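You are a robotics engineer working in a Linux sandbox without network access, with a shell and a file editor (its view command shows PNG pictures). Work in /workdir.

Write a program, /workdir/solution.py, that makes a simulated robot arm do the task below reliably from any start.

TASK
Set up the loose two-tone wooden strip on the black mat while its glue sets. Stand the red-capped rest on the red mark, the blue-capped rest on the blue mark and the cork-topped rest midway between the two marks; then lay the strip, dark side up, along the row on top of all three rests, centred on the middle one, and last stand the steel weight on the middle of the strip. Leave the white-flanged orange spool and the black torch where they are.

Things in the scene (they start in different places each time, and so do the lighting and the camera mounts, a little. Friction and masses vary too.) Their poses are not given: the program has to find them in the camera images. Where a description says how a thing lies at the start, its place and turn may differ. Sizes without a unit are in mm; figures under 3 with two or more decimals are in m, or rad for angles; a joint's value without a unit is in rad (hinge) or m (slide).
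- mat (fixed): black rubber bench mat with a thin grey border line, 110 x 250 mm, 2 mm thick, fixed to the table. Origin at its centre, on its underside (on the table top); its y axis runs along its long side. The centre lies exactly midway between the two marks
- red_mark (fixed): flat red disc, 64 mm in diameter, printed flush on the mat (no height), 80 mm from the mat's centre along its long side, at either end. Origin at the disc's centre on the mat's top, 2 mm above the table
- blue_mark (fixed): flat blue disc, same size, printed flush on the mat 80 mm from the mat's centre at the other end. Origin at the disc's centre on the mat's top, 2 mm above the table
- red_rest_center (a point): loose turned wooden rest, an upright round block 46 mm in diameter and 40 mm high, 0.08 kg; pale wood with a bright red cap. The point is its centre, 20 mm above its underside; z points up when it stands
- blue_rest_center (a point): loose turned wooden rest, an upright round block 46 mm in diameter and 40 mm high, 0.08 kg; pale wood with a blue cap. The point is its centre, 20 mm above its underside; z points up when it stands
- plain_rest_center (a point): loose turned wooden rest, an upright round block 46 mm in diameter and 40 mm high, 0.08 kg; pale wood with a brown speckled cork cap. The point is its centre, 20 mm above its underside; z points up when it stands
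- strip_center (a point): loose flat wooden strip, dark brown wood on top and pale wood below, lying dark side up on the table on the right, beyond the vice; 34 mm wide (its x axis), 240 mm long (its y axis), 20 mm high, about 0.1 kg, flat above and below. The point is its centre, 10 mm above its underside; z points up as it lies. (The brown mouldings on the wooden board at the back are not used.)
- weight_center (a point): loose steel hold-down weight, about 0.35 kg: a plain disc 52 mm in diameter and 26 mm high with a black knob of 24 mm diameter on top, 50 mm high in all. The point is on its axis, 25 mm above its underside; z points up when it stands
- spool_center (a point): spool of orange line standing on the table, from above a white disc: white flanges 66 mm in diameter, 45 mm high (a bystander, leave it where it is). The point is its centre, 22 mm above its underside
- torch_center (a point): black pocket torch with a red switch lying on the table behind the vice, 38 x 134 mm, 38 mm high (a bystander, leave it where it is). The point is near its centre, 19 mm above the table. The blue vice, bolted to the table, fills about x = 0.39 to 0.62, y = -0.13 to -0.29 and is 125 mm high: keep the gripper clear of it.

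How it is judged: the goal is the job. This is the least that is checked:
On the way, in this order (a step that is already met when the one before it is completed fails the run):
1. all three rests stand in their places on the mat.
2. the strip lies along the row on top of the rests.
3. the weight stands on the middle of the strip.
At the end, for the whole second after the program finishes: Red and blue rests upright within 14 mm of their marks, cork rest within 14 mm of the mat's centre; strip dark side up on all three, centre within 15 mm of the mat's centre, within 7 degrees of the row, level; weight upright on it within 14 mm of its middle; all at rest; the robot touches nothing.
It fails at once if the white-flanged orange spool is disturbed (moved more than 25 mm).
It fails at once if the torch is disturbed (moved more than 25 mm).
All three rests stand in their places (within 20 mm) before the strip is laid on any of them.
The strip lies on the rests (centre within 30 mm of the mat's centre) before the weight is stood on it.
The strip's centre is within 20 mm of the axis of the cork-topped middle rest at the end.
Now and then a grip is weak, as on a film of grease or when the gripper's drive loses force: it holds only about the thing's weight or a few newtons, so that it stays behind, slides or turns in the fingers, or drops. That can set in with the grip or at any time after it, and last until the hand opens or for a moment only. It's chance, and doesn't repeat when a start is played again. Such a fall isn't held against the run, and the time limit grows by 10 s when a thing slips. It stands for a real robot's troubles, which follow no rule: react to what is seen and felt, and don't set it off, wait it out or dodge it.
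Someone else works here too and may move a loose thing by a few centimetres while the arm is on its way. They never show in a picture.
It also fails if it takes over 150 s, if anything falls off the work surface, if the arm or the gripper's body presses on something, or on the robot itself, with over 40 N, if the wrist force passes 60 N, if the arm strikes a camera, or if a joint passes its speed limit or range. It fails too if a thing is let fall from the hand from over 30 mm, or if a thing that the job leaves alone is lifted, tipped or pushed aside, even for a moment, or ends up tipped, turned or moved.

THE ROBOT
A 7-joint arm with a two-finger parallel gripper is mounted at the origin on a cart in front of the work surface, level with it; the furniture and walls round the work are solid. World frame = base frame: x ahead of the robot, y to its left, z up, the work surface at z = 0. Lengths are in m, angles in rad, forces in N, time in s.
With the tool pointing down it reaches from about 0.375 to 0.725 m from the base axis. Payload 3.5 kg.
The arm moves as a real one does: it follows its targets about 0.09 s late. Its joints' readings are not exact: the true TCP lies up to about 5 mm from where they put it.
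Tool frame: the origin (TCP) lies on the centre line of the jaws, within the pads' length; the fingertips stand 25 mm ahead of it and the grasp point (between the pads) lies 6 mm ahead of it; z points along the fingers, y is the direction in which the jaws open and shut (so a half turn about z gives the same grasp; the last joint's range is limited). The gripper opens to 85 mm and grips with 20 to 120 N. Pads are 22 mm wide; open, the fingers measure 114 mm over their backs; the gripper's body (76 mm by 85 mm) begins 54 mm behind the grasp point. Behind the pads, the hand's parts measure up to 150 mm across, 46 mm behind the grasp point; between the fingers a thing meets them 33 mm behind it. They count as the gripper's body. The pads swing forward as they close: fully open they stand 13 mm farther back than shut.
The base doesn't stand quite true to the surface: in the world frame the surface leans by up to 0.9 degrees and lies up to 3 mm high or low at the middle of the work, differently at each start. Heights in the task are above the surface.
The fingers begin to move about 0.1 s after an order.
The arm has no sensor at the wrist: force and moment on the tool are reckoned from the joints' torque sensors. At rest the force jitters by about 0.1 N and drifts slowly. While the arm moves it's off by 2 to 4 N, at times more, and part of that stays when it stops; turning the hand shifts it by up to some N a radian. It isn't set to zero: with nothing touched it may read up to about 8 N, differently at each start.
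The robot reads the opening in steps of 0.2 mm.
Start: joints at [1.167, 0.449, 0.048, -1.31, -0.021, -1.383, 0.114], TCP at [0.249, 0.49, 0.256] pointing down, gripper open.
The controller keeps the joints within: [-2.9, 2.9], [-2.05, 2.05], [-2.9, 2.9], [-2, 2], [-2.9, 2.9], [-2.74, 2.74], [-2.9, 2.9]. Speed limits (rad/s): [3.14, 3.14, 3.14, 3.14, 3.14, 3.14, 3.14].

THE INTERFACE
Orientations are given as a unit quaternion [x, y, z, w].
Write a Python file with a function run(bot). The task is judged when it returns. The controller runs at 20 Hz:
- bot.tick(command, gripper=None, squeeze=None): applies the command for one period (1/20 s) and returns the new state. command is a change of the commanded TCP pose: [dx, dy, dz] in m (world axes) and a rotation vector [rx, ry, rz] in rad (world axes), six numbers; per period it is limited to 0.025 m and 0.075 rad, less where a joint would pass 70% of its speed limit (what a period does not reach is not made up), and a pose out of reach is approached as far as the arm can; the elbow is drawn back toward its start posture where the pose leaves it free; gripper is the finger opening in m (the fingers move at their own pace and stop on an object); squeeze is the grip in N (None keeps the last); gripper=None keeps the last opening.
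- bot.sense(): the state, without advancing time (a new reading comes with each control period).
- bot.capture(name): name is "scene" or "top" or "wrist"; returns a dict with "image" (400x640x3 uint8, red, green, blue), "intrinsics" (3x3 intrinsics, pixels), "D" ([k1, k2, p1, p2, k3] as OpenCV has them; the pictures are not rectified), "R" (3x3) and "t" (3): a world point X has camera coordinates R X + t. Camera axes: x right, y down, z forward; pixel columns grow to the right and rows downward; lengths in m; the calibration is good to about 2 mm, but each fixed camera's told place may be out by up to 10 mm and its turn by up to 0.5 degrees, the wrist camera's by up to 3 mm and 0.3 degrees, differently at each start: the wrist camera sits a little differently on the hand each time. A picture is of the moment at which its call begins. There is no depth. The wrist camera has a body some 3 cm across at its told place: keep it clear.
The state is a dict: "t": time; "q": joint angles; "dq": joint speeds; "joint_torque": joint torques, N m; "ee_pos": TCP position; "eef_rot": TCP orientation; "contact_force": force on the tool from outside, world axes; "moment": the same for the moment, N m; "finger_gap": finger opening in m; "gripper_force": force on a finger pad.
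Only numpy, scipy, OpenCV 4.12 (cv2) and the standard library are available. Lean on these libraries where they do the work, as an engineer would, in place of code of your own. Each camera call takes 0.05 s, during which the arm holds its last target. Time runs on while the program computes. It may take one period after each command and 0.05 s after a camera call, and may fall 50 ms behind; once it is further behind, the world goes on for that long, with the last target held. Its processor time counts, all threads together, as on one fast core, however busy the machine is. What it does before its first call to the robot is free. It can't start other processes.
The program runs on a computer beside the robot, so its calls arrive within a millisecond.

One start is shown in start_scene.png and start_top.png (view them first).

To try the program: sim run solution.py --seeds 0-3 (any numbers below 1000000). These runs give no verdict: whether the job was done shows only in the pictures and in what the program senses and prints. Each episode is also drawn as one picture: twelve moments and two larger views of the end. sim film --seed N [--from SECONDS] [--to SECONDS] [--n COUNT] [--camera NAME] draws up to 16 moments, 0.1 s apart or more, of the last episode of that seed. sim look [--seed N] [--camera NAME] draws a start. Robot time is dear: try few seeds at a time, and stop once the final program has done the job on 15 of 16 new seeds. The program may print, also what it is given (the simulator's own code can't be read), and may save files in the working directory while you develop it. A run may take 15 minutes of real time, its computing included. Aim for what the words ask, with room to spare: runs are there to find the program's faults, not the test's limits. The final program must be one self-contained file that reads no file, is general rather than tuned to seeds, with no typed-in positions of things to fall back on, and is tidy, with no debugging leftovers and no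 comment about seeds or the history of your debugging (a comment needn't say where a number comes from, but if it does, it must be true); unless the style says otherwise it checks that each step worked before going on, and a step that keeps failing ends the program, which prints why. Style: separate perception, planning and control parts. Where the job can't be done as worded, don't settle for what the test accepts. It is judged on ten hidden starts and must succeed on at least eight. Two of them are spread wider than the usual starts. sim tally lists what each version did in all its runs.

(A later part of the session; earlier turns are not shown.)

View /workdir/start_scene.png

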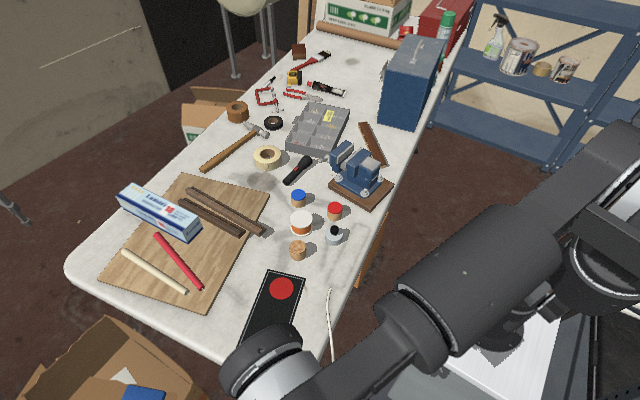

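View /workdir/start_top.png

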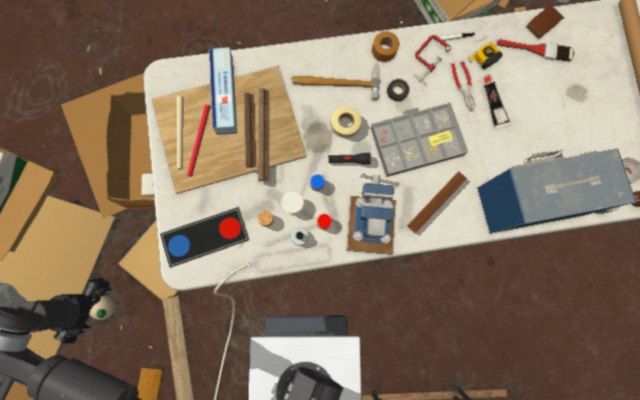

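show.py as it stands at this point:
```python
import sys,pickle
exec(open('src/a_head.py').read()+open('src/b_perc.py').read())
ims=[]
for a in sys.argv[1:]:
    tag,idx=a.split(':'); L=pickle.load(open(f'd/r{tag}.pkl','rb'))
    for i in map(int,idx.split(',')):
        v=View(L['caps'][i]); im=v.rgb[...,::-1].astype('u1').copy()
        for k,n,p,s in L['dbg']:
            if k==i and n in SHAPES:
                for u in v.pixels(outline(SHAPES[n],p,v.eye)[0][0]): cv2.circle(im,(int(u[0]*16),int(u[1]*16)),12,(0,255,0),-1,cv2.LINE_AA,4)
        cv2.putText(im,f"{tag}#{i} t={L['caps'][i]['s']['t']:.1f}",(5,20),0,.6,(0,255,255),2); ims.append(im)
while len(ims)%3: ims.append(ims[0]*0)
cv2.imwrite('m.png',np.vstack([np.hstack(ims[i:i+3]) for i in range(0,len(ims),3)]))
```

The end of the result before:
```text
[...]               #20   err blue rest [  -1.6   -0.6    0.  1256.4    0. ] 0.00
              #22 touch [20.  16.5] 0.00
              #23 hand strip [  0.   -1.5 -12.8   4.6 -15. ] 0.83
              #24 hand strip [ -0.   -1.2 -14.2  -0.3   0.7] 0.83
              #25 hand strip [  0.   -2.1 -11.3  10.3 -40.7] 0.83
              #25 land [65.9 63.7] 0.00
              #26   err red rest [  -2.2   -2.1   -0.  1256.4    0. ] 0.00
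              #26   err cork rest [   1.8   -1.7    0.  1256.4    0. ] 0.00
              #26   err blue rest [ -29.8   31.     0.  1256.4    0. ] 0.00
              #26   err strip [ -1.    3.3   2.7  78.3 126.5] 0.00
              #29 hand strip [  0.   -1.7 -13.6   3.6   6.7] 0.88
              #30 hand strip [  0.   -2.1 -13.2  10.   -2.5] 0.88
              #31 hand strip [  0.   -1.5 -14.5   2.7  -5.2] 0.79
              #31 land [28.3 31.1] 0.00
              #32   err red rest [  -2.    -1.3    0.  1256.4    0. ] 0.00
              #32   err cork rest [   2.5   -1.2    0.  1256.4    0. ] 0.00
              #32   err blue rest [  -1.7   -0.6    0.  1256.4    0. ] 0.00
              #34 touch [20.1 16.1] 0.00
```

```bash
cd /workdir; python3 show.py 41278:25,26,29,49,55,59 35045:26,31,32,35,41,44 11345:12,13,26; grep -A45 '47.3 s  moving the strip' log_20-23.txt | head -50 | grep -v err
```

View /workdir/m.png

```text
      47.3 s  moving the strip
              #20 yaw merit [43.5] 0.00
              #21 strip [ 502.3 -412.4   20.6   63.1    2.1] 0.90
              #21 yaw merit [43.5] 0.00
              #22 strip [ 502.4 -412.7   20.7   63.6    2.3] 1.00
              #22 touch [24.  21.6] 0.00
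              #23 hand strip [  0.   -1.1 -13.1   1.8   1. ] 0.83
              #23 yaw merit [25.7] 0.00
              #24 hand strip [  0.   -1.1 -13.5   1.7   1.1] 0.88
              #25 hand strip [ 0.  -1.9 -8.  10.5 85.4] 0.60
              #25 land [66.7 67. ] 0.00
              #26 red rest [418.9 375.7  37.5   0.    0. ] 0.81
              #26 cork rest [437.7 303.1  37.5   0.    0. ] 1.00
              #26 blue rest [458.1 221.9  37.5   0.    0. ] 0.95
              #26 strip [ 434.1  304.    57.4 1822.6  -50. ] 0.37
      65.4 s  searching for the strip
              #28 any strip [109.2 109.4] 0.00
      67.1 s  moving the strip
              #28 yaw merit [-2.2] 0.00
              #29 strip [ 401.4 -232.6   12.8 1486.3  -36.6] 0.44
      72.6 s  searching for the strip
              #31 any strip [107.7 109.4] 0.00
              #31 yaw merit [-2.2] 0.00
              #32 strip [ 401.4 -232.3   12.7 1485.4  -39. ] 0.44
      82.5 s  searching for the strip
              #34 any strip [108.4 109.5] 0.00
              #34 yaw merit [-2.2] 0.00
              #35 strip [ 401.6 -228.3    1.8 1483.9    2. ] 0.47
      92.2 s  searching for the strip
              #37 any strip [109.4 109.3] 0.00
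              #37 yaw merit [23.9] 0.00
              #38 strip [  422.    376.1    28.8 -1337.9   102.8] 0.21
      99.7 s  searching for the strip
              #40 any strip [109.9 109.4] 0.00
     101.5 s  strip: it could not be lined up with the jaws
     103.3 s  moving the strip
              #40 yaw merit [24.1] 0.00
              #41 strip [  421.3   379.7    27.7 -1332.1    46.7] 0.15
     105.0 s  searching for the strip
              #43 any strip [109.3 109.3] 0.00
              #43 yaw merit [25.9] 0.00
              #44 strip [  440.1   302.3    53.6 -1331.1    18.6] 0.66
--
      47.3 s  moving the strip
              #20 yaw merit [43.5] 0.00
              #21 strip [ 524.4 -412.2   14.5  113.5  -13.6] 1.00
```

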